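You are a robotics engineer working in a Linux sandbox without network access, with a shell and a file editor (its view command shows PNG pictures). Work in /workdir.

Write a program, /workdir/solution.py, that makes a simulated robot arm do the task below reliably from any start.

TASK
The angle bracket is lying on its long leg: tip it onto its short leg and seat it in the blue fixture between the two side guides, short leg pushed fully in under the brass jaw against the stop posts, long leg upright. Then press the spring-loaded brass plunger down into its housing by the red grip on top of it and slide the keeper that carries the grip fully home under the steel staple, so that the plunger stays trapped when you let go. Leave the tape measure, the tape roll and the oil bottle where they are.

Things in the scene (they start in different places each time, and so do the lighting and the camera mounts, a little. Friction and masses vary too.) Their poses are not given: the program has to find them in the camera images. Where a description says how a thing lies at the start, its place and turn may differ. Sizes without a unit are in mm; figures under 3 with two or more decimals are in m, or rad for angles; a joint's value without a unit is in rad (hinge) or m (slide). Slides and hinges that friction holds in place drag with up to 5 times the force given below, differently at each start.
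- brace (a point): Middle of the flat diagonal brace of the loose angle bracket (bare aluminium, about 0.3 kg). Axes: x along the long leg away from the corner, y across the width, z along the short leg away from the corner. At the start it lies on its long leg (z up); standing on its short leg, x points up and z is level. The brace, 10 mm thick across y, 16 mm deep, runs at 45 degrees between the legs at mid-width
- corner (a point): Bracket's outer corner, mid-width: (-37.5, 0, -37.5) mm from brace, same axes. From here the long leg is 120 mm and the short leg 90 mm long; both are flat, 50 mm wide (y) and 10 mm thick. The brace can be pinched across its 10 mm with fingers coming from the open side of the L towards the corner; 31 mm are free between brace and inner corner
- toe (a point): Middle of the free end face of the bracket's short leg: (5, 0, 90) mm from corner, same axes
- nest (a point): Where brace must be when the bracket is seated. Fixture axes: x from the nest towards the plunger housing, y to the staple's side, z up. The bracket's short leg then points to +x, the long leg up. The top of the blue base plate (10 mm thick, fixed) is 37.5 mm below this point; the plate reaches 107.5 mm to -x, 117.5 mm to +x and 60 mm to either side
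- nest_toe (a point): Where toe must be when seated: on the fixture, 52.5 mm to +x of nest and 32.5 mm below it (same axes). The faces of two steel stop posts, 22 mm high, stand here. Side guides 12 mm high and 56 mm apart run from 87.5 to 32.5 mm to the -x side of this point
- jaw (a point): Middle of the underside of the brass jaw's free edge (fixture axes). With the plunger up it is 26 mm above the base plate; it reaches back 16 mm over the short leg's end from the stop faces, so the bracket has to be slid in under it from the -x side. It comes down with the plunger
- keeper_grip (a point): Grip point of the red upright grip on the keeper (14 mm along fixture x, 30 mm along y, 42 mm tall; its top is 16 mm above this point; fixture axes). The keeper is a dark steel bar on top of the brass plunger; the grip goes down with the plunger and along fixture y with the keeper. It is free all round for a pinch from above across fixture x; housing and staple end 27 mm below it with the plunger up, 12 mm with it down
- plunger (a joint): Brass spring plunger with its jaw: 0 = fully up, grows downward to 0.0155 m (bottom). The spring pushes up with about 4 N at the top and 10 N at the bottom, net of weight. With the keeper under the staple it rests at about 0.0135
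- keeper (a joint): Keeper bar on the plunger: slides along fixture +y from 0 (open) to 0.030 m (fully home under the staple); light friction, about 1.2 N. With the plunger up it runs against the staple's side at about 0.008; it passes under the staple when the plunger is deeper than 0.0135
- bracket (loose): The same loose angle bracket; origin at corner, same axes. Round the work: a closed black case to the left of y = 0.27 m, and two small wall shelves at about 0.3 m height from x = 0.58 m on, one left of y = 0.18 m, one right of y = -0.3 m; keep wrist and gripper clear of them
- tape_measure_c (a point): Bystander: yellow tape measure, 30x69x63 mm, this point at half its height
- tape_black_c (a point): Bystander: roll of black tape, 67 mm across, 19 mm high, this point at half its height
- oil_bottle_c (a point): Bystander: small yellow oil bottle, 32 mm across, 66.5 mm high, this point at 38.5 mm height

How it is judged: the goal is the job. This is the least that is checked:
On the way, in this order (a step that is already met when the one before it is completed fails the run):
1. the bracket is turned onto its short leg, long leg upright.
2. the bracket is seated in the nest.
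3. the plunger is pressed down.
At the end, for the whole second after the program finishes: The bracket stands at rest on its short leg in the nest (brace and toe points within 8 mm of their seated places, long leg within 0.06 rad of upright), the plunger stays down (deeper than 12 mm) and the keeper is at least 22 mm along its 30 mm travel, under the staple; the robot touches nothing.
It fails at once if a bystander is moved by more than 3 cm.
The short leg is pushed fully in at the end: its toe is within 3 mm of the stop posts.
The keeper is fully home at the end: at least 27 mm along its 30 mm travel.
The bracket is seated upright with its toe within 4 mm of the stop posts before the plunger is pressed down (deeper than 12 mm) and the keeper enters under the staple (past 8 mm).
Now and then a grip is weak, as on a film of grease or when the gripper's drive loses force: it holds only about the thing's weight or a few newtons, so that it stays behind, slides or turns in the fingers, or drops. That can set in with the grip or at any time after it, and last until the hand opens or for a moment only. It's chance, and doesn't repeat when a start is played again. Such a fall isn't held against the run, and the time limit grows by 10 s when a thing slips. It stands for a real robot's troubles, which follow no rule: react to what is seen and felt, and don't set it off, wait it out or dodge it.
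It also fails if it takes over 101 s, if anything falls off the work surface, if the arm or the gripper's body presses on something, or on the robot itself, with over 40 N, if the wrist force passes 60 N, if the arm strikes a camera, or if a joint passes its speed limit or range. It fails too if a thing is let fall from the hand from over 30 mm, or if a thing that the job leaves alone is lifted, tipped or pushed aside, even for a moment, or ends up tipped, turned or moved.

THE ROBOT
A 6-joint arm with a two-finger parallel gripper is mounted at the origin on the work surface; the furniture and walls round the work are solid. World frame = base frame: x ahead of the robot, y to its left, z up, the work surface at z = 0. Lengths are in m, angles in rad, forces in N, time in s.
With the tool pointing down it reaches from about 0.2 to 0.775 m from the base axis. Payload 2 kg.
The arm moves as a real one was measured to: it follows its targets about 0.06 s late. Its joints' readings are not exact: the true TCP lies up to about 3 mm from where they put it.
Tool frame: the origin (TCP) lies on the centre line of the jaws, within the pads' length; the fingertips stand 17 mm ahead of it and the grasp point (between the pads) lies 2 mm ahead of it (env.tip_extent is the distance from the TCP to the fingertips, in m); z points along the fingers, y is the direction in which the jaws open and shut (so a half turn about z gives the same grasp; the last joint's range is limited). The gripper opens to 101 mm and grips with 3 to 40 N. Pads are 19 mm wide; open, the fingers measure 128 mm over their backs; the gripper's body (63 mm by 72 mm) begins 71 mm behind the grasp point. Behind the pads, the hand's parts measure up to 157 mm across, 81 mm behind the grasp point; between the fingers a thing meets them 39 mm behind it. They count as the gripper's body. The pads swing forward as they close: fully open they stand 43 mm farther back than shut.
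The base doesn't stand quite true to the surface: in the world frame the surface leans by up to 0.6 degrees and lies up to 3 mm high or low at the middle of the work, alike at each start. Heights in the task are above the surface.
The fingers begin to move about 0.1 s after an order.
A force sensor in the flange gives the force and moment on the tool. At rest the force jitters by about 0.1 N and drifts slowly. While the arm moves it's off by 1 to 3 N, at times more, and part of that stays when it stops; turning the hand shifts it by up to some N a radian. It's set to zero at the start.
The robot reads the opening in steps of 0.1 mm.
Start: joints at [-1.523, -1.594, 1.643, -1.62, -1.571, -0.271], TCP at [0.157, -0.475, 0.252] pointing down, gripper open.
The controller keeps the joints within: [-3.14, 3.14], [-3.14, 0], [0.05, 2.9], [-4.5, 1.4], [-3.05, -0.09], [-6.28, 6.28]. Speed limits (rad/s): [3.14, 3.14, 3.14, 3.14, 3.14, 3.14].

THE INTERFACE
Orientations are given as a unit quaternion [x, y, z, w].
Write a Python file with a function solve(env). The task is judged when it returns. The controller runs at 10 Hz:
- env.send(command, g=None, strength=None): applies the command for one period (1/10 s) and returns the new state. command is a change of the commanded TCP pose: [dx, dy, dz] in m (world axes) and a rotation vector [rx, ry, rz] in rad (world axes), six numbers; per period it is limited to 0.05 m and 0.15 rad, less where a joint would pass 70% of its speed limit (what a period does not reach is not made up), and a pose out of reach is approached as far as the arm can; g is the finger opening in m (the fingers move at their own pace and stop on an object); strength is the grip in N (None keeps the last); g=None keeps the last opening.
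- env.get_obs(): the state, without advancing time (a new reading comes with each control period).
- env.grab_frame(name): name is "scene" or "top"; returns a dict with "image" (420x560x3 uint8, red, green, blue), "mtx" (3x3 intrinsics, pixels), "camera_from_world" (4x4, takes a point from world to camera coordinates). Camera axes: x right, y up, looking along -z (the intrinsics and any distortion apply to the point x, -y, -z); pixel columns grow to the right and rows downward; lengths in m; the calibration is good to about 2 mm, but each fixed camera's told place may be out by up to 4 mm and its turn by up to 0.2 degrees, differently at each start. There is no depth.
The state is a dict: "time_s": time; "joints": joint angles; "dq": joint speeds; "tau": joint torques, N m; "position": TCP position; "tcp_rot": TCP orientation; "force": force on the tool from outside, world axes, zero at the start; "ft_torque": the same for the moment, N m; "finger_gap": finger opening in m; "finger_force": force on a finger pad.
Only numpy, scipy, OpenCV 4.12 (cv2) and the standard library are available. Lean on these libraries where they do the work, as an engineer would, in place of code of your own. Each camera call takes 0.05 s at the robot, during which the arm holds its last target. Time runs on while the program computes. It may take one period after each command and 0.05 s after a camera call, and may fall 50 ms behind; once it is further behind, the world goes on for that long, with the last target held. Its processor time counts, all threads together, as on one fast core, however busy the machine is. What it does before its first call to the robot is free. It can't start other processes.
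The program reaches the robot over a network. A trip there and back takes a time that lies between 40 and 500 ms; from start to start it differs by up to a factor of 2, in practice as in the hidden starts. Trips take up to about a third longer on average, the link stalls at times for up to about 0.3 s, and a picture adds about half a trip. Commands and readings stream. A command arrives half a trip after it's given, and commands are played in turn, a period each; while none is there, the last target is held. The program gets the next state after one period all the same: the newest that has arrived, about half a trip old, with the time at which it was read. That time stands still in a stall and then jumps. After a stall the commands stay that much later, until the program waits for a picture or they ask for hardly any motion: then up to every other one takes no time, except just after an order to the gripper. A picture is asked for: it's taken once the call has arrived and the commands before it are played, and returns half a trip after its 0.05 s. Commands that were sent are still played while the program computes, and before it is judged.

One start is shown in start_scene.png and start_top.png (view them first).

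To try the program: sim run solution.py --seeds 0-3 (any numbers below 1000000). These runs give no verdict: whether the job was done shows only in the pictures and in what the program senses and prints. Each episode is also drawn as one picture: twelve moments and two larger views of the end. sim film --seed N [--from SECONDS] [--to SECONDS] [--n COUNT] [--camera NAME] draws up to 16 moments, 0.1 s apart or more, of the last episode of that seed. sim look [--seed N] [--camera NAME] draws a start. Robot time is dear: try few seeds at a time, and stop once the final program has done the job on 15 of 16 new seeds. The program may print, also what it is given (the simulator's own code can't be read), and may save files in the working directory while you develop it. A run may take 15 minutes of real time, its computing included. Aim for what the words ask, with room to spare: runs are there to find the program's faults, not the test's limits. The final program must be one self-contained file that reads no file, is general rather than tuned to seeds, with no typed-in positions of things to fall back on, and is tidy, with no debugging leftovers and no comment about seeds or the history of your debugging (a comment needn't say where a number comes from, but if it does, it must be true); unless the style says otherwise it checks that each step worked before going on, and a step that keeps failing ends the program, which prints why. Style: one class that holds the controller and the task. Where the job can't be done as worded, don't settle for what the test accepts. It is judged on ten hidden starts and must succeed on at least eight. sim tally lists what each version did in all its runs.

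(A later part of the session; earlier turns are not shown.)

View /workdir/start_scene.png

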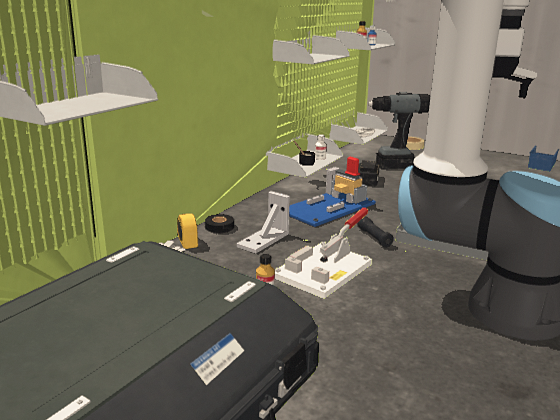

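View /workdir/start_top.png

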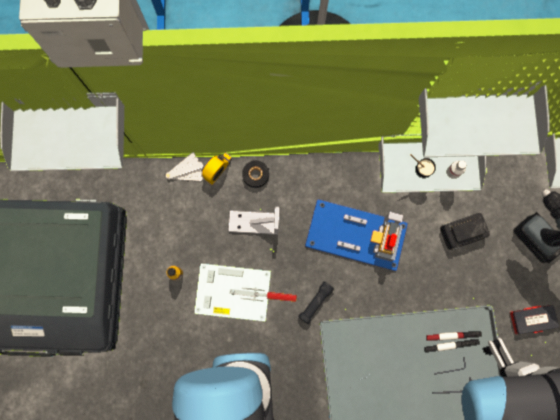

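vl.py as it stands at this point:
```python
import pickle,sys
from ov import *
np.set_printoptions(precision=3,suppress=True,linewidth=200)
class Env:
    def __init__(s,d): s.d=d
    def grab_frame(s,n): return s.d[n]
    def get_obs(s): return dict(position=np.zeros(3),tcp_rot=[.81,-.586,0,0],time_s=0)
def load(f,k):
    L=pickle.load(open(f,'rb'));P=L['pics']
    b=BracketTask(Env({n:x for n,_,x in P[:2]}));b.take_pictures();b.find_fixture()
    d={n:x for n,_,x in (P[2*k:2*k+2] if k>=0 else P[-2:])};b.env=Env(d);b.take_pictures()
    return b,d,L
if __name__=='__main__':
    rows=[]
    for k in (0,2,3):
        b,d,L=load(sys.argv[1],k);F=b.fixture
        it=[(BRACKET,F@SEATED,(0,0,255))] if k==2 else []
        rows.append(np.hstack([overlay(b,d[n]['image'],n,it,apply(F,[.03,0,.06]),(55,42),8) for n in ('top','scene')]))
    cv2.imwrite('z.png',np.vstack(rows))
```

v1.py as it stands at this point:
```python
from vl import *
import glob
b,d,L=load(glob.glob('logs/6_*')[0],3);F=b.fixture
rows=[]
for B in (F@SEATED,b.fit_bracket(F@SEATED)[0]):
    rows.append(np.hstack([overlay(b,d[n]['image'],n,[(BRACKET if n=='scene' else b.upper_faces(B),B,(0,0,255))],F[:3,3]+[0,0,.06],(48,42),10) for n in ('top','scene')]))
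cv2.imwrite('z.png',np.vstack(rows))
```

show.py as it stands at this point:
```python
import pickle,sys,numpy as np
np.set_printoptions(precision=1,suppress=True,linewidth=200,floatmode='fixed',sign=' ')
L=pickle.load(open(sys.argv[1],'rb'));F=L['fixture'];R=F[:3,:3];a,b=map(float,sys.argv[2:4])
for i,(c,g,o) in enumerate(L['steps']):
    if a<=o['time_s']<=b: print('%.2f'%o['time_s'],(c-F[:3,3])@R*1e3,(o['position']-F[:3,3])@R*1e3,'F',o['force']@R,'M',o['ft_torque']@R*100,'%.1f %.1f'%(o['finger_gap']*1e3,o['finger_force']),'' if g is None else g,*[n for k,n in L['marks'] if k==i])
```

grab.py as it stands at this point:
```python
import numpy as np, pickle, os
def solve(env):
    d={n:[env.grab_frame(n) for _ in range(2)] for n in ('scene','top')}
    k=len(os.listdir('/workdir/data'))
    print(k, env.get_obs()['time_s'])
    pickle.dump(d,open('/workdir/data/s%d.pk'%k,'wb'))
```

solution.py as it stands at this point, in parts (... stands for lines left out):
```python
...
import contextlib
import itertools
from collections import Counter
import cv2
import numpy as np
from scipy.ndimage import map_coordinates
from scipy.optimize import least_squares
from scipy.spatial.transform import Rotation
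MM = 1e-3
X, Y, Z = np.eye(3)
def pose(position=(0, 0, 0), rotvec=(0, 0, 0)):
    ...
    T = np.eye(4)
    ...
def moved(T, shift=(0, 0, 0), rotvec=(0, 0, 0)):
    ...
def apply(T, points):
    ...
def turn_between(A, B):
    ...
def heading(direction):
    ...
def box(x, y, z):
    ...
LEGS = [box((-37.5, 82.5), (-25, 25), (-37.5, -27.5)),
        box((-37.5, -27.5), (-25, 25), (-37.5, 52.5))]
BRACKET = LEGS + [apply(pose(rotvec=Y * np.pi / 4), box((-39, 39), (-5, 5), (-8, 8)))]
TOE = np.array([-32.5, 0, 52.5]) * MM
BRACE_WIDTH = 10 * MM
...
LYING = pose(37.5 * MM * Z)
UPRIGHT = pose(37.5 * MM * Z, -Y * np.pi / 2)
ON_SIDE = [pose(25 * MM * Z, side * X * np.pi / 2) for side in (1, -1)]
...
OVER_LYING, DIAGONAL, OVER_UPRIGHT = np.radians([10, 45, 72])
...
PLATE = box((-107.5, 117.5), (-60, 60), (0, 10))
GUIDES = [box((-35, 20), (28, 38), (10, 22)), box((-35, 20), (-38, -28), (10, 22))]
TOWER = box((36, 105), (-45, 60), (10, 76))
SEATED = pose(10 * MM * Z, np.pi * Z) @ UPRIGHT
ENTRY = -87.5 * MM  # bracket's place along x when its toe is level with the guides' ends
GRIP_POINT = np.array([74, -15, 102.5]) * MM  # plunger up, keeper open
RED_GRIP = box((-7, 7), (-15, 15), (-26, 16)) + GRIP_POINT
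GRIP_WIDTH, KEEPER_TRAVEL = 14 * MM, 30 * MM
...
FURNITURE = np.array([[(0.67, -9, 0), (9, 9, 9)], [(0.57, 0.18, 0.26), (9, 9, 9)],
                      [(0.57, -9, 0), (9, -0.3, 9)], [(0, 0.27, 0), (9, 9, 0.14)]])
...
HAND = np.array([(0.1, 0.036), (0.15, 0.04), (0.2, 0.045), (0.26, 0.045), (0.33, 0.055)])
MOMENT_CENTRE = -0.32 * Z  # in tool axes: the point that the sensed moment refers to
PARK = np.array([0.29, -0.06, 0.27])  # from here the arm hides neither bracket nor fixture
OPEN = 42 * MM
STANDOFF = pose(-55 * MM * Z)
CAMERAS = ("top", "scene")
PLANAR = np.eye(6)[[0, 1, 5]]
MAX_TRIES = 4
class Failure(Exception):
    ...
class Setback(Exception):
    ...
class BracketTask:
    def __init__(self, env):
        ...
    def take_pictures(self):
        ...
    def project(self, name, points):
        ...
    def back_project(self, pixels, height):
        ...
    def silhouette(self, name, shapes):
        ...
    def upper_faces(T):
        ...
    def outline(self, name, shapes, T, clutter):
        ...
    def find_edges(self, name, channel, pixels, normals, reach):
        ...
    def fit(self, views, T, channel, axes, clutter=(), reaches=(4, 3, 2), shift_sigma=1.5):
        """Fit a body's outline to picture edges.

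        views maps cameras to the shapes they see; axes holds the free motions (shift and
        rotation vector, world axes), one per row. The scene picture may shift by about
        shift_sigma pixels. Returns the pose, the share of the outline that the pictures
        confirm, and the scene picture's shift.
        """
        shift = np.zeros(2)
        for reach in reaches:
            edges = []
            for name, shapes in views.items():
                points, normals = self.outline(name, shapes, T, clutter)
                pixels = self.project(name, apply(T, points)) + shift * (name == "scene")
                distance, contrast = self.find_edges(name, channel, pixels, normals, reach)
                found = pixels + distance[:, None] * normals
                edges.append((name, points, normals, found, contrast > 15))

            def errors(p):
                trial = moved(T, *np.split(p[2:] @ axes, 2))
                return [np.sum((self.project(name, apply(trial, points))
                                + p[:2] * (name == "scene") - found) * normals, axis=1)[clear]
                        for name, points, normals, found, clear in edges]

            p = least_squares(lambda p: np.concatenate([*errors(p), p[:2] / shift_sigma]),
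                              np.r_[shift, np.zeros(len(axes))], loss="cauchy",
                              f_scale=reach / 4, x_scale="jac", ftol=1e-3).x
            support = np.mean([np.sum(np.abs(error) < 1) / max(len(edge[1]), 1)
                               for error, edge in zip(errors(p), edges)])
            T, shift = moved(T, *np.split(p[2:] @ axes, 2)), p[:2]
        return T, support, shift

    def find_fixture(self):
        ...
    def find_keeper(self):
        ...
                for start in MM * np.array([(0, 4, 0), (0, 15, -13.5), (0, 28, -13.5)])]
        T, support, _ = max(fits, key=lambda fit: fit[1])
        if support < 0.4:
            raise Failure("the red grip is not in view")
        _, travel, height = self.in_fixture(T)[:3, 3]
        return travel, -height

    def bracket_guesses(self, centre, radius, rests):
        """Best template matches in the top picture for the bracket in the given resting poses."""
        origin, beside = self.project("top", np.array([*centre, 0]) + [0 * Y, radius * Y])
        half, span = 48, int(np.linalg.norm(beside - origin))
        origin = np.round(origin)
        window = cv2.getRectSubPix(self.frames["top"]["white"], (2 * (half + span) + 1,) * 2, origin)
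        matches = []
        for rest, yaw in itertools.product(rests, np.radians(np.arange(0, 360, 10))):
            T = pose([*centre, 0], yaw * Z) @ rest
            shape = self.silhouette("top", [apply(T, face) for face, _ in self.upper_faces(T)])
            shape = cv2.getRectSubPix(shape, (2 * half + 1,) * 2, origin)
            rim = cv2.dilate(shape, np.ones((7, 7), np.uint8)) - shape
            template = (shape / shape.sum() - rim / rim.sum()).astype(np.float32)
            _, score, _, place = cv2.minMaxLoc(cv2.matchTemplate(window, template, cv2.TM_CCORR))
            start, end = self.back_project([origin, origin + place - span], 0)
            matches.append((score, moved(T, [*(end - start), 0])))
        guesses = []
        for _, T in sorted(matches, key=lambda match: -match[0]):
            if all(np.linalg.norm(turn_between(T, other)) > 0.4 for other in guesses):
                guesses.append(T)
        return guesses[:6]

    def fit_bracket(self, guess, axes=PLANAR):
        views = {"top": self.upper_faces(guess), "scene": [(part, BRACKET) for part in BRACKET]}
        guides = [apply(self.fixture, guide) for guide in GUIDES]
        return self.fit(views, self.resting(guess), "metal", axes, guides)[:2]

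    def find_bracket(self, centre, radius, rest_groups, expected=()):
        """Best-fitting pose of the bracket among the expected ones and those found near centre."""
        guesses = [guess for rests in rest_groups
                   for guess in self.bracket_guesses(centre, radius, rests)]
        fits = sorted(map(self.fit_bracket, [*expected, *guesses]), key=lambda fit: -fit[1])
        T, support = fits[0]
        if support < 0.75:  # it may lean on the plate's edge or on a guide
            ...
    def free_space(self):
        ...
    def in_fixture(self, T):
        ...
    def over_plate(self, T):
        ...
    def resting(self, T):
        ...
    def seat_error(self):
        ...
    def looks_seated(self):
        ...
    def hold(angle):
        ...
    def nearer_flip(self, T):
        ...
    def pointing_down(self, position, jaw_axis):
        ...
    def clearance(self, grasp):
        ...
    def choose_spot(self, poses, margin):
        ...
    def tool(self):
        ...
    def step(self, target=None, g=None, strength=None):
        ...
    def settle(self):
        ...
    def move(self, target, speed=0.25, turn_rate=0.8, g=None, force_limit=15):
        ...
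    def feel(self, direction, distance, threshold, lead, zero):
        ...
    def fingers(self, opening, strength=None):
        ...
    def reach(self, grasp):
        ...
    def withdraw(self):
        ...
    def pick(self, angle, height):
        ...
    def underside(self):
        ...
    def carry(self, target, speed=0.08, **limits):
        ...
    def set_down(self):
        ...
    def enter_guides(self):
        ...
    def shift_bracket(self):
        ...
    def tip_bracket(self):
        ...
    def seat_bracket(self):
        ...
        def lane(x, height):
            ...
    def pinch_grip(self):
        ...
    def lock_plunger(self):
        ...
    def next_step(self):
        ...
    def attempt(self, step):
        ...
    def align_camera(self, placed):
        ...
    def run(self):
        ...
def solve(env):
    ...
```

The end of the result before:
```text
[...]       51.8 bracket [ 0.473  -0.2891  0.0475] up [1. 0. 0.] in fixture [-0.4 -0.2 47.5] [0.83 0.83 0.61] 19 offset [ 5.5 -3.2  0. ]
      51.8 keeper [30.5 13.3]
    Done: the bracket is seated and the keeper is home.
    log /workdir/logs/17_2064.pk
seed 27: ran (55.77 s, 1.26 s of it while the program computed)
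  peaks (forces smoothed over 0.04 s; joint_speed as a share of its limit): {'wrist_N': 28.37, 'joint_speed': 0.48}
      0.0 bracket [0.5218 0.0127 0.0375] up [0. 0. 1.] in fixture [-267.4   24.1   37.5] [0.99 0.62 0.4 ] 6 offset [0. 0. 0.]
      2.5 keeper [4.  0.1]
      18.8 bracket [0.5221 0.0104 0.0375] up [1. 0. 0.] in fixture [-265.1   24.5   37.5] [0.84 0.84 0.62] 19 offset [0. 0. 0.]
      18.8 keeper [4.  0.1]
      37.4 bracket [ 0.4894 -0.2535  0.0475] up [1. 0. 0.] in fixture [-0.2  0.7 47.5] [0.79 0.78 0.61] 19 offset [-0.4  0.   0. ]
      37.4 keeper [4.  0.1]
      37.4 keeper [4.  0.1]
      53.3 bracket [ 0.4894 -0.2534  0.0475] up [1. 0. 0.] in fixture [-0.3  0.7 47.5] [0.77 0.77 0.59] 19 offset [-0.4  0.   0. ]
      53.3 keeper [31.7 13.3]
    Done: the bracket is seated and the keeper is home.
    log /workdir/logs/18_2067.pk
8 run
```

```bash
cd /workdir; cat > v1.py <<'E'
from vl import *
import glob
b,d,L=load(glob.glob('logs/11_*')[0],0);F=b.fixture
G=b.bracket_guesses((.45,0),.25,[LYING])
for g in G: print(g[:2,3],np.degrees(heading(g[:3,0])),b.fit_bracket(g)[1])
cv2.imwrite('z.png',np.hstack([overlay(b,d[n]['image'],n,[(BRACKET,B,(0,0,255)) for B in G],[.45,0,0],(120,110),4) for n in ('top','scene')]))
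E
python3 v1.py; python3 show.py logs/16_* 6 10.5
```

View /workdir/z.png

```text
[0.322 0.095] -10.000000000000002 0.38427650104459987
[0.36  0.087] 170.0 0.37606522451655194
[ 0.363 -0.025] 80.0 0.47758218245477535
[0.371 0.023] -100.0 0.4394006659267481
[0.379 0.087] -149.99999999999997 0.24415992812219228
[0.355 0.061] 140.0 0.23148148148148145
6.06 [-270.2  -16.0   40.3] [-270.6  -16.2   40.8] F [ 0.4 -0.7  0.7] M [-28.6 119.3  -1.0] 42.0 0.0 
6.06 [-270.2  -16.0   40.3] [-270.6  -16.2   40.8] F [ 0.4 -0.7  0.7] M [-28.6 119.3  -1.0] 42.0 0.0 
6.26 [-270.2  -16.0   40.3] [-270.1  -16.0   40.3] F [-0.1 -0.5  1.2] M [-27.3 119.2  -0.4] 42.0 0.0 
6.39 [-270.2  -16.0   40.3] [-270.2  -16.0   40.3] F [-0.2 -0.6  1.2] M [-28.0 119.4  -0.5] 42.0 0.0 0 fingers
6.48 [-270.2  -16.0   40.3] [-270.2  -16.0   40.3] F [-0.2 -0.5  0.8] M [-27.6 118.9  -1.3] 42.0 0.0 
6.55 [-270.2  -16.0   40.3] [-270.2  -16.0   40.3] F [ 0.1 -0.5  1.0] M [-28.7 119.2   0.1] 42.0 0.0 
6.67 [-270.2  -16.0   40.3] [-270.2  -16.0   40.3] F [ 0.1 -0.2  1.1] M [-28.3 117.5  -0.6] 39.9 0.0 
6.79 [-270.2  -16.0   40.3] [-270.2  -16.0   40.3] F [ 0.1 -0.5  1.1] M [-27.1 118.3   0.2] 25.3 0.0 
6.85 [-270.2  -16.0   40.3] [-270.2  -16.0   40.3] F [ 0.2 -0.0  0.9] M [-28.2 119.1  -1.3] 17.9 0.0 
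6.98 [-270.2  -16.0   40.3] [-270.1  -15.9   40.5] F [-0.3 -0.2  2.1] M [-16.8  96.4   4.3] 9.5 14.3 
7.08 [-270.2  -16.0   40.3] [-270.1  -15.9   40.5] F [ 0.1 -0.4  2.2] M [-15.7  96.5   5.0] 9.5 14.3 
7.16 [-270.2  -16.0   42.1] [-270.1  -15.9   40.5] F [-0.2 -0.4  2.3] M [-16.2  96.0   5.0] 9.5 14.3  move
7.25 [-270.2  -16.0   47.1] [-270.1  -15.9   40.5] F [-0.2 -0.2  2.3] M [-16.3  96.0   5.0] 9.5 14.3 
7.25 [-270.2  -16.0   53.8] [-270.1  -15.9   40.5] F [-0.2 -0.2  2.3] M [-16.3  96.0   5.0] 9.5 14.3 
7.48 [-270.2  -16.0   60.6] [-270.2  -16.3   41.5] F [ 0.7 -0.7 -0.8] M [-40.3 141.2  -7.0] 9.5 14.0 
7.58 [-270.2  -16.0   65.5] [-270.2  -16.2   43.0] F [ 0.2 -0.4 -1.9] M [-29.4 160.1   5.8] 9.5 13.1 
7.67 [-270.2  -16.0   67.3] [-270.1  -16.2   47.2] F [-0.1 -0.4 -1.7] M [-41.6 151.1  -6.2] 9.5 12.0 
7.79 [-270.2  -16.0   67.3] [-270.2  -16.1   55.6] F [ 0.6 -0.6 -1.1] M [-45.6 145.3 -11.9] 9.2 12.0  settle
7.87 [-270.2  -16.0   67.3] [-270.2  -16.1   60.5] F [ 0.7 -0.8 -0.5] M [-45.3 140.4 -10.4] 9.1 12.0 
7.98 [-270.2  -16.0   67.3] [-270.2  -16.0   65.8] F [ 0.3 -0.5 -0.7] M [-45.5 140.7 -10.0] 9.0 12.0 
8.08 [-270.2  -16.0   67.3] [-270.2  -16.0   67.3] F [ 0.4 -0.4 -1.0] M [-39.1 144.6  -4.8] 8.9 12.1 
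8.19 [-270.2  -16.0   67.3] [-270.2  -16.0   67.3] F [ 0.1 -0.3 -0.4] M [-27.2 144.2   9.2] 8.9 12.1  carry move
8.29 [-270.1  -16.0   67.3] [-270.2  -16.0   67.3] F [-0.0  0.1 -0.3] M [-27.7 139.6   7.0] 8.9 12.2  carry move
8.32 [-270.1  -16.0   67.2] [-270.2  -16.0   67.3] F [-0.1 -0.0 -0.4] M [-28.0 140.0   7.4] 8.9 12.2 
8.49 [-270.0  -16.0   67.1] [-270.2  -16.0   67.3] F [-0.1 -0.4  0.2] M [-30.2 128.4   1.8] 8.9 12.2 
8.58 [-269.9  -16.0   67.0] [-270.2  -16.0   67.3] F [ 0.3 -0.4  1.1] M [-27.9  97.9  -1.9] 8.9 12.3 
8.68 [-269.7  -15.9   66.8] [-270.1  -16.0   67.2] F [-0.5 -0.0  1.5] M [-19.0  90.9   6.9] 8.9 12.4 
8.78 [-269.5  -15.9   66.5] [-270.0  -16.0   67.1] F [ 0.1 -0.6  1.8] M [-26.0  84.3  -1.5] 8.9 12.6 
8.88 [-269.3  -15.9   66.2] [-269.8  -16.0   66.9] F [ 0.4 -0.5  2.1] M [-29.2  78.7  -2.4] 8.9 12.8 
8.99 [-269.0  -15.8   65.9] [-269.6  -15.9   66.7] F [-0.0  0.4  1.6] M [-19.7  74.5   4.4] 8.9 13.1 
9.06 [-268.8  -15.8   65.6] [-269.5  -15.9   66.5] F [-0.1 -0.7  1.8] M [-28.7  68.7  -2.9] 8.9 13.2 
9.18 [-268.5  -15.8   65.2] [-269.2  -15.9   66.2] F [-0.9 -0.4  2.3] M [-24.5  59.4   0.5] 8.9 13.6 
9.25 [-268.2  -15.7   64.8] [-269.0  -15.9   66.0] F [-0.6 -0.3  2.1] M [-29.0  51.9  -1.4] 8.9 13.7 
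9.38 [-267.9  -15.7   64.4] [-268.7  -15.8   65.5] F [-0.1 -0.1  3.0] M [-21.0  41.1   1.7] 8.9 14.2 
9.45 [-267.5  -15.7   64.0] [-268.5  -15.8   65.3] F [-0.6 -0.3  2.7] M [-26.6  30.6   1.0] 8.9 14.4 
9.58 [-267.2  -15.6   63.6] [-268.1  -15.7   64.8] F [ 0.1 -0.5  3.5] M [-17.0  20.6   3.5] 8.9 15.0 
9.68 [-266.9  -15.6   63.2] [-267.8  -15.7   64.4] F [-0.8 -0.3  2.9] M [-14.6  11.9   3.4] 8.9 15.4 
9.77 [-266.6  -15.5   62.8] [-267.5  -15.7   64.1] F [-0.5 -0.4  3.1] M [-19.1   1.7   4.4] 8.9 15.8 
9.88 [-266.3  -15.5   62.4] [-267.2  -15.6   63.6] F [-0.4 -0.2  3.6] M [-15.8  -6.6   5.3] 8.9 16.1 
9.97 [-266.0  -15.5   62.1] [-266.7  -15.6   63.2] F [-0.7  0.1  3.0] M [-17.8 -14.1   3.9] 8.9 16.3 
10.06 [-265.7  -15.4   61.7] [-266.7  -15.6   62.9] F [-0.2  0.2  2.9] M [-20.4 -30.0   6.0] 8.9 16.5 
10.17 [-265.5  -15.4   61.4] [-266.3  -15.5   62.5] F [-0.9 -0.5  2.9] M [-19.2 -35.4   5.9] 8.9 16.7 
10.29 [-265.2  -15.4   61.1] [-265.9  -15.5   62.0] F [-0.5 -0.1  3.1] M [ -3.7 -39.3   1.5] 8.9 17.4 
10.38 [-265.0  -15.4   60.9] [-265.8  -15.4   61.8] F [-2.0 -0.4  3.8] M [-12.2   7.2   0.5] 8.9 16.8 
10.49 [-264.9  -15.3   60.7] [-265.5  -15.4   61.5] F [-2.7 -0.8  3.7] M [-12.5  -7.4   3.9] 8.9 11.8
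```

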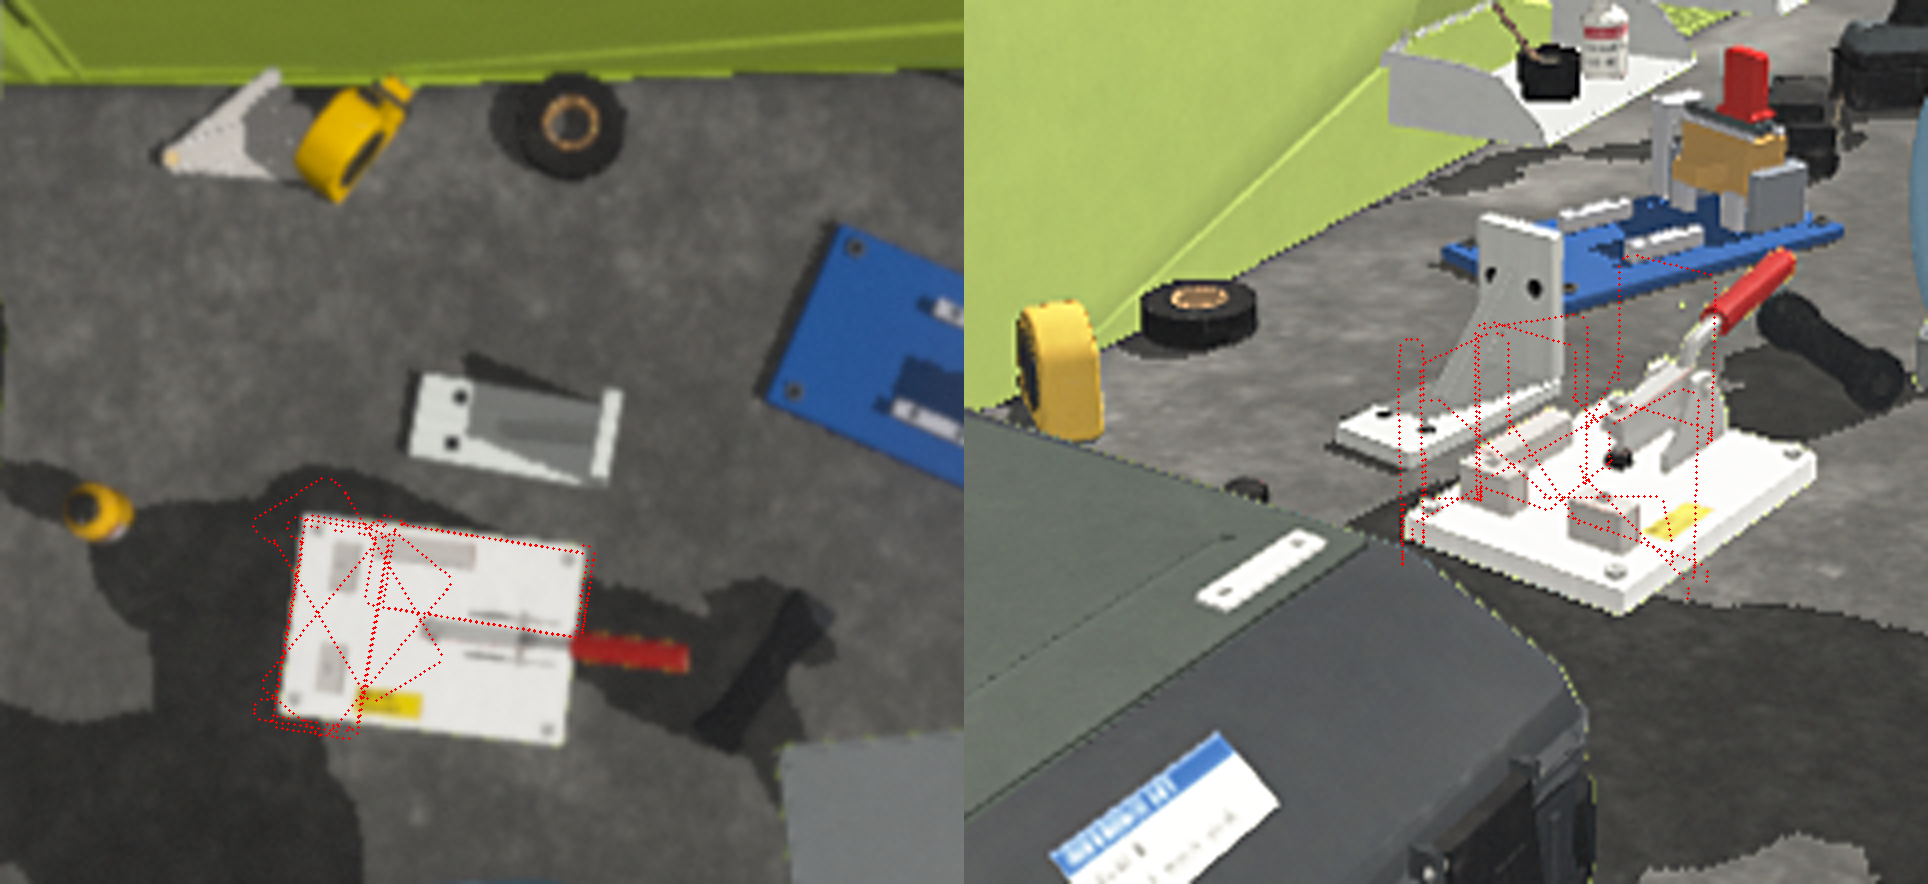

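```bash
cd /workdir; cat > grab.py <<'E'
import pickle, os, time
def solve(env):
    d={n:[env.grab_frame(n)] for n in ('scene','top')}
    pickle.dump(d,open('/workdir/data2/%d_%d.pk'%(os.getpid(),int(d['top'][0]['image'].sum())),'wb'))
E
mkdir -p data2; sim run grab.py --seeds 100-159 | tail -1; ls data2 | wc -l
python3 - <<'E'
s=open('solution.py').read()
a=s.index("    def bracket_guesses");b=s.index("    def fit_bracket")
s=s[:a]+'''    def bracket_guesses(self, centre, radius, rests):
        """Best matches of edge directions in the top picture for the given resting poses."""
        def gradient(image):
            image = cv2.GaussianBlur(image.astype(np.float32), (0, 0), 1.3)
            return np.dstack(np.gradient(image))

        origin, beside = self.project("top", np.array([*centre, 0]) + [0 * Y, radius * Y])
        half, span = 48, int(np.linalg.norm(beside - origin))
        origin = np.round(origin)
        window = cv2.getRectSubPix(self.frames["top"]["white"], (2 * (half + span) + 1,) * 2, origin)
        edges = gradient(np.log(window + 10))
        edges /= np.linalg.norm(edges, axis=2, keepdims=True) + 0.03  # faint edges count too
        matches = []
        for rest, yaw in itertools.product(rests, np.radians(np.arange(0, 360, 10))):
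            T = pose([*centre, 0], yaw * Z) @ rest
            shape = self.silhouette("top", [apply(T, face) for face, _ in self.upper_faces(T)])
            template = gradient(cv2.getRectSubPix(shape, (2 * half + 1,) * 2, origin))
            template /= np.linalg.norm(template, axis=2).sum()
            _, score, _, place = cv2.minMaxLoc(cv2.matchTemplate(edges, template, cv2.TM_CCORR))
            start, end = self.back_project([origin, origin + place - span], 0)
            matches.append((score, moved(T, [*(end - start), 0])))
        guesses = []
        for _, T in sorted(matches, key=lambda match: -match[0]):
            if all(np.linalg.norm(turn_between(T, other)) > 0.3
                   or np.linalg.norm((T - other)[:3, 3]) > 0.02 for other in guesses):
                guesses.append(T)
        return guesses[:6]

'''+s[b:]
s=s.replace("contrast > 15","contrast > 10")
open('solution.py','w').write(s)
E
cat > tv3.py <<'E'
from vl import *
import glob,time
from multiprocessing import Pool
cv2.setNumThreads(1)
def one(f):
    x=pickle.load(open(f,'rb'))
    d={n:fr for n,_,fr in x['pics'][:2]} if 'pics' in x else {n:x[n][0] for n in x}
    b=BracketTask(Env(d));b.take_pictures()
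    try:
        b.find_fixture()
        t=time.process_time();G=b.bracket_guesses((.45,0),.25,[LYING]);t=time.process_time()-t
        fits=[b.fit_bracket(g) for g in G];k=int(np.argmax([s for _,s in fits]));B,s=fits[k];b.bracket=B
        other=max([s for T,s in fits if np.linalg.norm(turn_between(T,B))>.1]+[0])
        st=b.next_step()
        def pick(a,h): raise Setback
        cl=b.clearance(B@b.hold(OVER_LYING))
        b.pick=pick; cs=b.choose_spot; out=[]
        b.choose_spot=lambda *a,**k:(out.append(cs(*a,**k)),out[-1])[1]
        try: st()
        except Setback: pass
        im=np.hstack([overlay(b,d[n]['image'],n,[(BRACKET if n=='scene' else b.upper_faces(B),B,(0,0,255))],B[:3,3],(40,40),4) for n in ('top','scene')])
        return s,f'{f[:12]} s={s:.2f} rival={other:.2f} rank={k} {B[:2,3]} {np.degrees(heading(B[:3,0])):.0f} F {b.fixture[:2,3]} {np.degrees(heading(b.fixture[:3,0])):.0f} {(np.array(b.find_keeper())*1e3).round(1)} {st.__name__[:4]} {(out[0]-B[:3,3])[:2]} cl={cl:.3f} {t:.2f}',im
    except Failure as e: return 0,f'{f} {e}',None
R=sorted(Pool(4).map(one,glob.glob('data2/*')+glob.glob('data/*')+glob.glob('logs/1[1-8]_*')),key=lambda r:r[0])
for r in R: print(r[1])
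I=[r[2] for r in R if r[2] is not None][:12]
cv2.imwrite('z.png',np.vstack([np.hstack(I[i:i+3]) for i in (0,3,6,9)]))
E
python3 tv3.py
```

View /workdir/z.png

```text
60 run
60
data2/2196_8 s=0.74 rival=0.54 rank=0 [0.489 0.001] 99 F [ 0.476 -0.237] -110 [ 4.2 -0. ] tip_ [0. 0.] cl=0.090 0.19
data/s7.pk s=0.78 rival=0.55 rank=0 [ 0.491 -0.048] 105 F [ 0.467 -0.301] -117 [ 2.8 -0.1] tip_ [0. 0.] cl=0.135 0.18
data2/2197_8 s=0.78 rival=0.52 rank=0 [0.496 0.019] 101 F [ 0.495 -0.279] -100 [3.8 0.1] tip_ [0. 0.] cl=0.074 0.18
logs/12_1959 s=0.80 rival=0.53 rank=0 [0.495 0.002] 99 F [ 0.461 -0.258] -120 [ 2.8 -0.2] tip_ [0. 0.] cl=0.085 0.19
data2/2362_7 s=0.81 rival=0.46 rank=0 [0.492 0.079] 106 F [ 0.437 -0.245] -122 [ 3.1 -0. ] tip_ [0. 0.] cl=0.049 0.19
data2/2391_7 s=0.81 rival=0.55 rank=0 [ 0.504 -0.075] 93 F [ 0.449 -0.299] -121 [5.8 0. ] tip_ [0. 0.] cl=0.115 0.18
data/s5.pk s=0.82 rival=0.54 rank=0 [ 0.493 -0.016] 107 F [ 0.471 -0.231] -96 [4.7 0.1] tip_ [0. 0.] cl=0.108 0.18
data/s9.pk s=0.83 rival=0.56 rank=0 [0.551 0.036] 107 F [ 0.454 -0.23 ] -96 [ 2.2 -0. ] tip_ [0. 0.] cl=0.033 0.18
data2/2324_8 s=0.83 rival=0.41 rank=0 [0.492 0.055] 98 F [ 0.459 -0.249] -96 [2.3 0.1] tip_ [0. 0.] cl=0.050 0.18
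data2/2295_7 s=0.83 rival=0.54 rank=0 [0.51  0.029] 96 F [ 0.469 -0.308] -99 [1.9 0.5] tip_ [0. 0.] cl=0.052 0.18
data2/2298_7 s=0.83 rival=0.57 rank=0 [ 0.536 -0.009] 100 F [ 0.418 -0.254] -122 [ 3.6 -0.1] tip_ [0. 0.] cl=0.075 0.19
data2/2333_8 s=0.83 rival=0.57 rank=0 [ 0.485 -0.04 ] 103 F [ 0.454 -0.287] -96 [ 4.3 -0. ] tip_ [0. 0.] cl=0.130 0.18
logs/16_1957 s=0.84 rival=0.46 rank=0 [ 0.493 -0.015] 94 F [ 0.46  -0.281] -100 [ 2.6 -0.1] tip_ [0. 0.] cl=0.096 0.18
data2/2260_7 s=0.84 rival=0.46 rank=0 [0.509 0.071] 92 F [ 0.42  -0.321] -109 [4.2 0.2] tip_ [0. 0.] cl=0.021 0.20
data2/2201_8 s=0.85 rival=0.51 rank=0 [ 0.478 -0.068] 93 F [ 0.473 -0.299] -102 [5.6 0. ] tip_ [0. 0.] cl=0.140 0.19
data2/2399_7 s=0.85 rival=0.47 rank=0 [ 0.484 -0.018] 90 F [ 0.439 -0.31 ] -98 [3.4 0.3] tip_ [0. 0.] cl=0.101 0.19
data2/2200_8 s=0.86 rival=0.64 rank=0 [ 0.538 -0.054] 97 F [ 0.476 -0.289] -101 [ 4.6 -0.1] shif [-0.06  0.  ] cl=0.084 0.18
data2/2439_6 s=0.86 rival=0.56 rank=0 [ 0.47  -0.045] 98 F [ 0.455 -0.261] -97 [2.4 0. ] tip_ [0. 0.] cl=0.137 0.18
data/s8.pk s=0.86 rival=0.51 rank=0 [0.473 0.022] 96 F [ 0.461 -0.3  ] -104 [1.9 0.1] tip_ [0. 0.] cl=0.083 0.19
data2/2647_7 s=0.86 rival=0.48 rank=0 [0.524 0.058] 103 F [ 0.445 -0.224] -121 [ 2.9 -0. ] tip_ [0. 0.] cl=0.029 0.18
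data/s0.pk s=0.87 rival=0.53 rank=0 [0.5   0.036] 107 F [ 0.458 -0.289] -119 [3.8 0. ] tip_ [0. 0.] cl=0.065 0.18
logs/13_1958 s=0.87 rival=0.52 rank=0 [ 0.498 -0.07 ] 93 F [ 0.472 -0.267] -114 [ 5.4 -0.1] tip_ [0. 0.] cl=0.121 0.19
data2/2532_7 s=0.87 rival=0.57 rank=0 [0.546 0.079] 100 F [ 0.466 -0.24 ] -84 [ 2.  -0.1] shif [-0.07 -0.02] cl=-0.006 0.19
data2/2564_7 s=0.87 rival=0.54 rank=0 [ 0.544 -0.016] 99 F [ 0.449 -0.282] -109 [3. 0.] shif [-0.06  0.  ] cl=0.080 0.18
data2/2231_8 s=0.87 rival=0.42 rank=3 [ 0.458 -0.044] 87 F [ 0.498 -0.236] -105 [ 3.4 -0.2] tip_ [0.   0.01] cl=0.135 0.18
data/s11.pk s=0.87 rival=0.51 rank=0 [0.483 0.009] 91 F [ 0.424 -0.312] -101 [2.9 0.4] tip_ [0. 0.] cl=0.080 0.18
data2/2471_7 s=0.88 rival=0.45 rank=0 [ 0.512 -0.004] 90 F [ 0.446 -0.263] -100 [ 4.3 -0.2] shif [-0.03  0.  ] cl=0.075 0.18
data2/2487_7 s=0.88 rival=0.44 rank=0 [ 0.488 -0.042] 93 F [ 0.478 -0.226] -96 [ 5.8 -0.2] tip_ [0.01 0.  ] cl=0.122 0.18
data2/2431_7 s=0.89 rival=0.44 rank=0 [ 0.531 -0.024] 86 F [ 0.456 -0.285] -114 [ 4.7 -0.1] shif [-0.05  0.  ] cl=0.080 0.18
data2/2237_7 s=0.89 rival=0.47 rank=0 [0.481 0.052] 102 F [ 0.472 -0.227] -107 [ 3.9 -0. ] tip_ [0. 0.] cl=0.065 0.18
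data2/2330_7 s=0.90 rival=0.48 rank=0 [ 0.468 -0.011] 97 F [ 0.482 -0.275] -125 [ 3.4 -0.1] tip_ [0. 0.] cl=0.111 0.19
data/s2.pk s=0.90 rival=0.50 rank=0 [ 0.537 -0.031] 81 F [ 0.447 -0.298] -124 [ 3.  -0.2] shif [-0.06  0.  ] cl=0.068 0.18
logs/14_1989 s=0.90 rival=0.51 rank=0 [0.47  0.009] 83 F [ 0.429 -0.238] -113 [ 2.4 -0. ] tip_ [0. 0.] cl=0.084 0.19
data2/2596_7 s=0.91 rival=0.47 rank=0 [ 0.474 -0.037] 85 F [ 0.43 -0.26] -118 [ 5.7 -0.1] tip_ [0. 0.] cl=0.120 0.21
data2/2266_7 s=0.91 rival=0.49 rank=0 [ 0.506 -0.014] 90 F [ 0.417 -0.307] -114 [5.4 0. ] shif [-0.03  0.  ] cl=0.087 0.18
data/s3.pk s=0.91 rival=0.47 rank=0 [0.458 0.014] 78 F [ 0.476 -0.308] -109 [4.4 0.3] shif [0.01 0.  ] cl=0.085 0.18
data2/2423_7 s=0.91 rival=0.55 rank=0 [0.479 0.05 ] 102 F [ 0.426 -0.313] -98 [2.5 0.5] tip_ [0. 0.] cl=0.068 0.19
data2/2484_7 s=0.92 rival=0.51 rank=5 [ 0.512 -0.023] 100 F [ 0.48  -0.305] -91 [1.8 0.3] tip_ [-0.01  0.  ] cl=0.098 0.18
data2/2583_7 s=0.92 rival=0.47 rank=0 [ 0.489 -0.045] 90 F [ 0.447 -0.301] -99 [3.7 0. ] tip_ [0. 0.] cl=0.123 0.18
data2/2365_7 s=0.92 rival=0.52 rank=0 [ 0.509 -0.049] 93 F [ 0.468 -0.265] -112 [ 3.7 -0. ] tip_ [0. 0.] cl=0.109 0.18
data2/2580_8 s=0.92 rival=0.50 rank=0 [ 0.476 -0.007] 83 F [ 0.453 -0.279] -100 [6.1 0.1] shif [0. 0.] cl=0.092 0.18
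data2/2234_7 s=0.93 rival=0.45 rank=0 [ 0.493 -0.088] 70 F [ 0.439 -0.28 ] -110 [4. 0.] shif [-0.01  0.  ] cl=0.100 0.19
data2/2455_7 s=0.93 rival=0.51 rank=0 [0.499 0.016] 107 F [ 0.474 -0.302] -94 [0.6 0. ] tip_ [0. 0.] cl=0.080 0.18
data2/2551_6 s=0.94 rival=0.41 rank=0 [ 0.456 -0.084] 71 F [ 0.453 -0.293] -110 [4.9 0.2] shif [0. 0.] cl=0.137 0.18
data2/2292_7 s=0.94 rival=0.44 rank=0 [ 0.464 -0.019] 75 F [ 0.486 -0.281] -127 [ 5.5 -0.1] shif [0. 0.] cl=0.105 0.20
data2/2503_7 s=0.95 rival=0.53 rank=4 [0.512 0.059] 116 F [ 0.446 -0.299] -108 [5.6 0.2] tip_ [0. 0.] cl=0.051 0.18
data2/2407_7 s=0.95 rival=0.47 rank=0 [0.476 0.027] 92 F [ 0.482 -0.306] -100 [3.2 0.1] tip_ [0. 0.] cl=0.073 0.18
data2/2631_6 s=0.95 rival=0.51 rank=0 [0.47  0.046] 109 F [ 0.458 -0.269] -109 [ 1.4 -0. ] tip_ [0.02 0.  ] cl=0.087 0.18
data2/2615_7 s=0.95 rival=0.49 rank=0 [ 0.501 -0.021] 99 F [ 0.476 -0.275] -102 [ 4.8 -0. ] tip_ [0. 0.] cl=0.102 0.18
data2/2388_8 s=0.95 rival=0.47 rank=0 [ 0.489 -0.071] 86 F [ 0.468 -0.294] -109 [4.7 0.1] shif [-0.01  0.  ] cl=0.122 0.18
data2/2306_7 s=0.95 rival=0.46 rank=0 [ 0.45  -0.066] 71 F [ 0.488 -0.258] -97 [1.2 0.1] shif [0. 0.] cl=0.143 0.18
data2/2535_7 s=0.95 rival=0.48 rank=0 [ 0.474 -0.035] 78 F [ 0.449 -0.254] -101 [ 3.5 -0. ] shif [0. 0.] cl=0.114 0.17
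data2/2468_8 s=0.96 rival=0.52 rank=5 [ 0.496 -0.003] 89 F [ 0.462 -0.313] -128 [1.1 0.2] tip_ [0. 0.] cl=0.082 0.19
data2/2228_8 s=0.97 rival=0.46 rank=0 [0.527 0.054] 96 F [ 0.487 -0.275] -115 [ 2.4 -0. ] tip_ [0. 0.] cl=0.022 0.19
data2/2420_8 s=0.97 rival=0.60 rank=0 [ 0.516 -0.021] 107 F [ 0.474 -0.248] -114 [ 4.2 -0.1] tip_ [0. 0.] cl=0.100 0.18
data2/2599_8 s=0.97 rival=0.58 rank=0 [ 0.48  -0.061] 91 F [ 0.418 -0.316] -110 [3.1 0.5] tip_ [0. 0.] cl=0.137 0.18
data2/2263_7 s=0.97 rival=0.42 rank=2 [ 0.508 -0.064] 86 F [ 0.479 -0.267] -111 [0.4 0.2] shif [-0.03  0.  ] cl=0.101 0.19
data/s6.pk s=0.97 rival=0.45 rank=0 [0.539 0.004] 81 F [ 0.49  -0.307] -113 [4.7 0. ] shif [-0.06  0.  ] cl=0.057 0.18
data2/2567_7 s=0.97 rival=0.42 rank=0 [ 0.471 -0.04 ] 72 F [ 0.484 -0.275] -114 [5. 0.] shif [0. 0.] cl=0.120 0.19
data2/2660_8 s=0.97 rival=0.49 rank=0 [ 0.446 -0.023] 83 F [ 0.437 -0.268] -110 [2.4 0.1] tip_ [0.01 0.  ] cl=0.124 0.19
logs/17_2064 s=0.98 rival=0.51 rank=0 [ 0.531 -0.01 ] 105 F [ 0.473 -0.29 ] -120 [5. 0.] tip_ [0. 0.] cl=0.082 0.19
data2/2356_8 s=0.98 rival=0.56 rank=0 [0.519 0.042] 117 F [ 0.471 -0.226] -94 [2.3 0.3] tip_ [0. 0.] cl=0.058 0.18
data2/2663_8 s=0.98 rival=0.41 rank=0 [ 0.447 -0.078] 84 F [ 0.457 -0.286] -95 [ 0.5 -0. ] tip_ [0. 0.] cl=0.161 0.18
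data2/2327_8 s=0.98 rival=0.48 rank=0 [ 0.519 -0.021] 79 F [ 0.435 -0.243] -121 [ 4.9 -0. ] shif [-0.04  0.  ] cl=0.083 0.17
data/s1.pk s=0.98 rival=0.45 rank=0 [ 0.469 -0.038] 81 F [ 0.463 -0.293] -98 [2.2 0.4] shif [0. 0.] cl=0.121 0.18
data2/2612_8 s=0.98 rival=0.49 rank=0 [ 0.461 -0.043] 86 F [ 0.426 -0.298] -112 [2.2 0.6] tip_ [0. 0.] cl=0.132 0.19
data2/2644_7 s=0.98 rival=0.56 rank=0 [0.487 0.049] 116 F [ 0.478 -0.29 ] -113 [1.5 0. ] tip_ [0.01 0.  ] cl=0.077 0.17
data/s4.pk s=0.98 rival=0.38 rank=0 [ 0.456 -0.049] 79 F [ 0.478 -0.28 ] -104 [2.3 0.4] shif [0. 0.] cl=0.136 0.18
data2/2519_6 s=0.98 rival=0.47 rank=0 [ 0.472 -0.028] 85 F [ 0.473 -0.275] -97 [4.  0.1] tip_ [0. 0.] cl=0.113 0.18
logs/18_2067 s=0.99 rival=0.62 rank=0 [0.522 0.013] 118 F [ 0.489 -0.254] -92 [4.  0.1] tip_ [0. 0.] cl=0.079 0.19
data2/2516_6 s=0.99 rival=0.43 rank=0 [ 0.493 -0.063] 87 F [ 0.447 -0.251] -97 [ 6.4 -0. ] shif [-0.01  0.  ] cl=0.119 0.18
data2/2500_7 s=0.99 rival=0.53 rank=0 [0.559 0.029] 92 F [ 0.504 -0.284] -122 [ 2.3 -0. ] shif [-0.08  0.  ] cl=0.029 0.18
data2/2359_7 s=0.99 rival=0.54 rank=0 [0.493 0.008] 95 F [ 0.453 -0.274] -107 [4.2 0.1] tip_ [0. 0.] cl=0.078 0.18
data2/2269_7 s=0.99 rival=0.59 rank=0 [0.535 0.005] 109 F [ 0.437 -0.255] -105 [5.2 0. ] tip_ [0. 0.] cl=0.071 0.18
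logs/11_1960 s=0.99 rival=0.39 rank=0 [ 0.451 -0.042] 79 F [ 0.481 -0.294] -115 [ 2.8 -0.1] tip_ [0. 0.] cl=0.133 0.19
data/s10.pk s=0.99 rival=0.47 rank=0 [ 0.468 -0.033] 90 F [ 0.479 -0.267] -110 [ 4.  -0.1] tip_ [0. 0.] cl=0.122 0.18
data2/2452_7 s=1.00 rival=0.58 rank=0 [0.529 0.027] 110 F [ 0.455 -0.285] -102 [5.8 0. ] tip_ [0. 0.] cl=0.055 0.19
data2/2548_7 s=1.00 rival=0.51 rank=5 [ 0.508 -0.088] 105 F [ 0.464 -0.268] -114 [ 4.3 -0.1] tip_ [0.01 0.  ] cl=0.121 0.18
data2/2628_8 s=1.00 rival=0.60 rank=0 [ 0.544 -0.081] 113 F [ 0.46  -0.264] -115 [ 5.7 -0.3] tip_ [0. 0.] cl=0.093 0.18
logs/15_2056 s=1.00 rival=0.54 rank=0 [ 0.443 -0.036] 104 F [ 0.461 -0.304] -109 [4. 0.] tip_ [ 0.02 -0.01] cl=0.152 0.19
```

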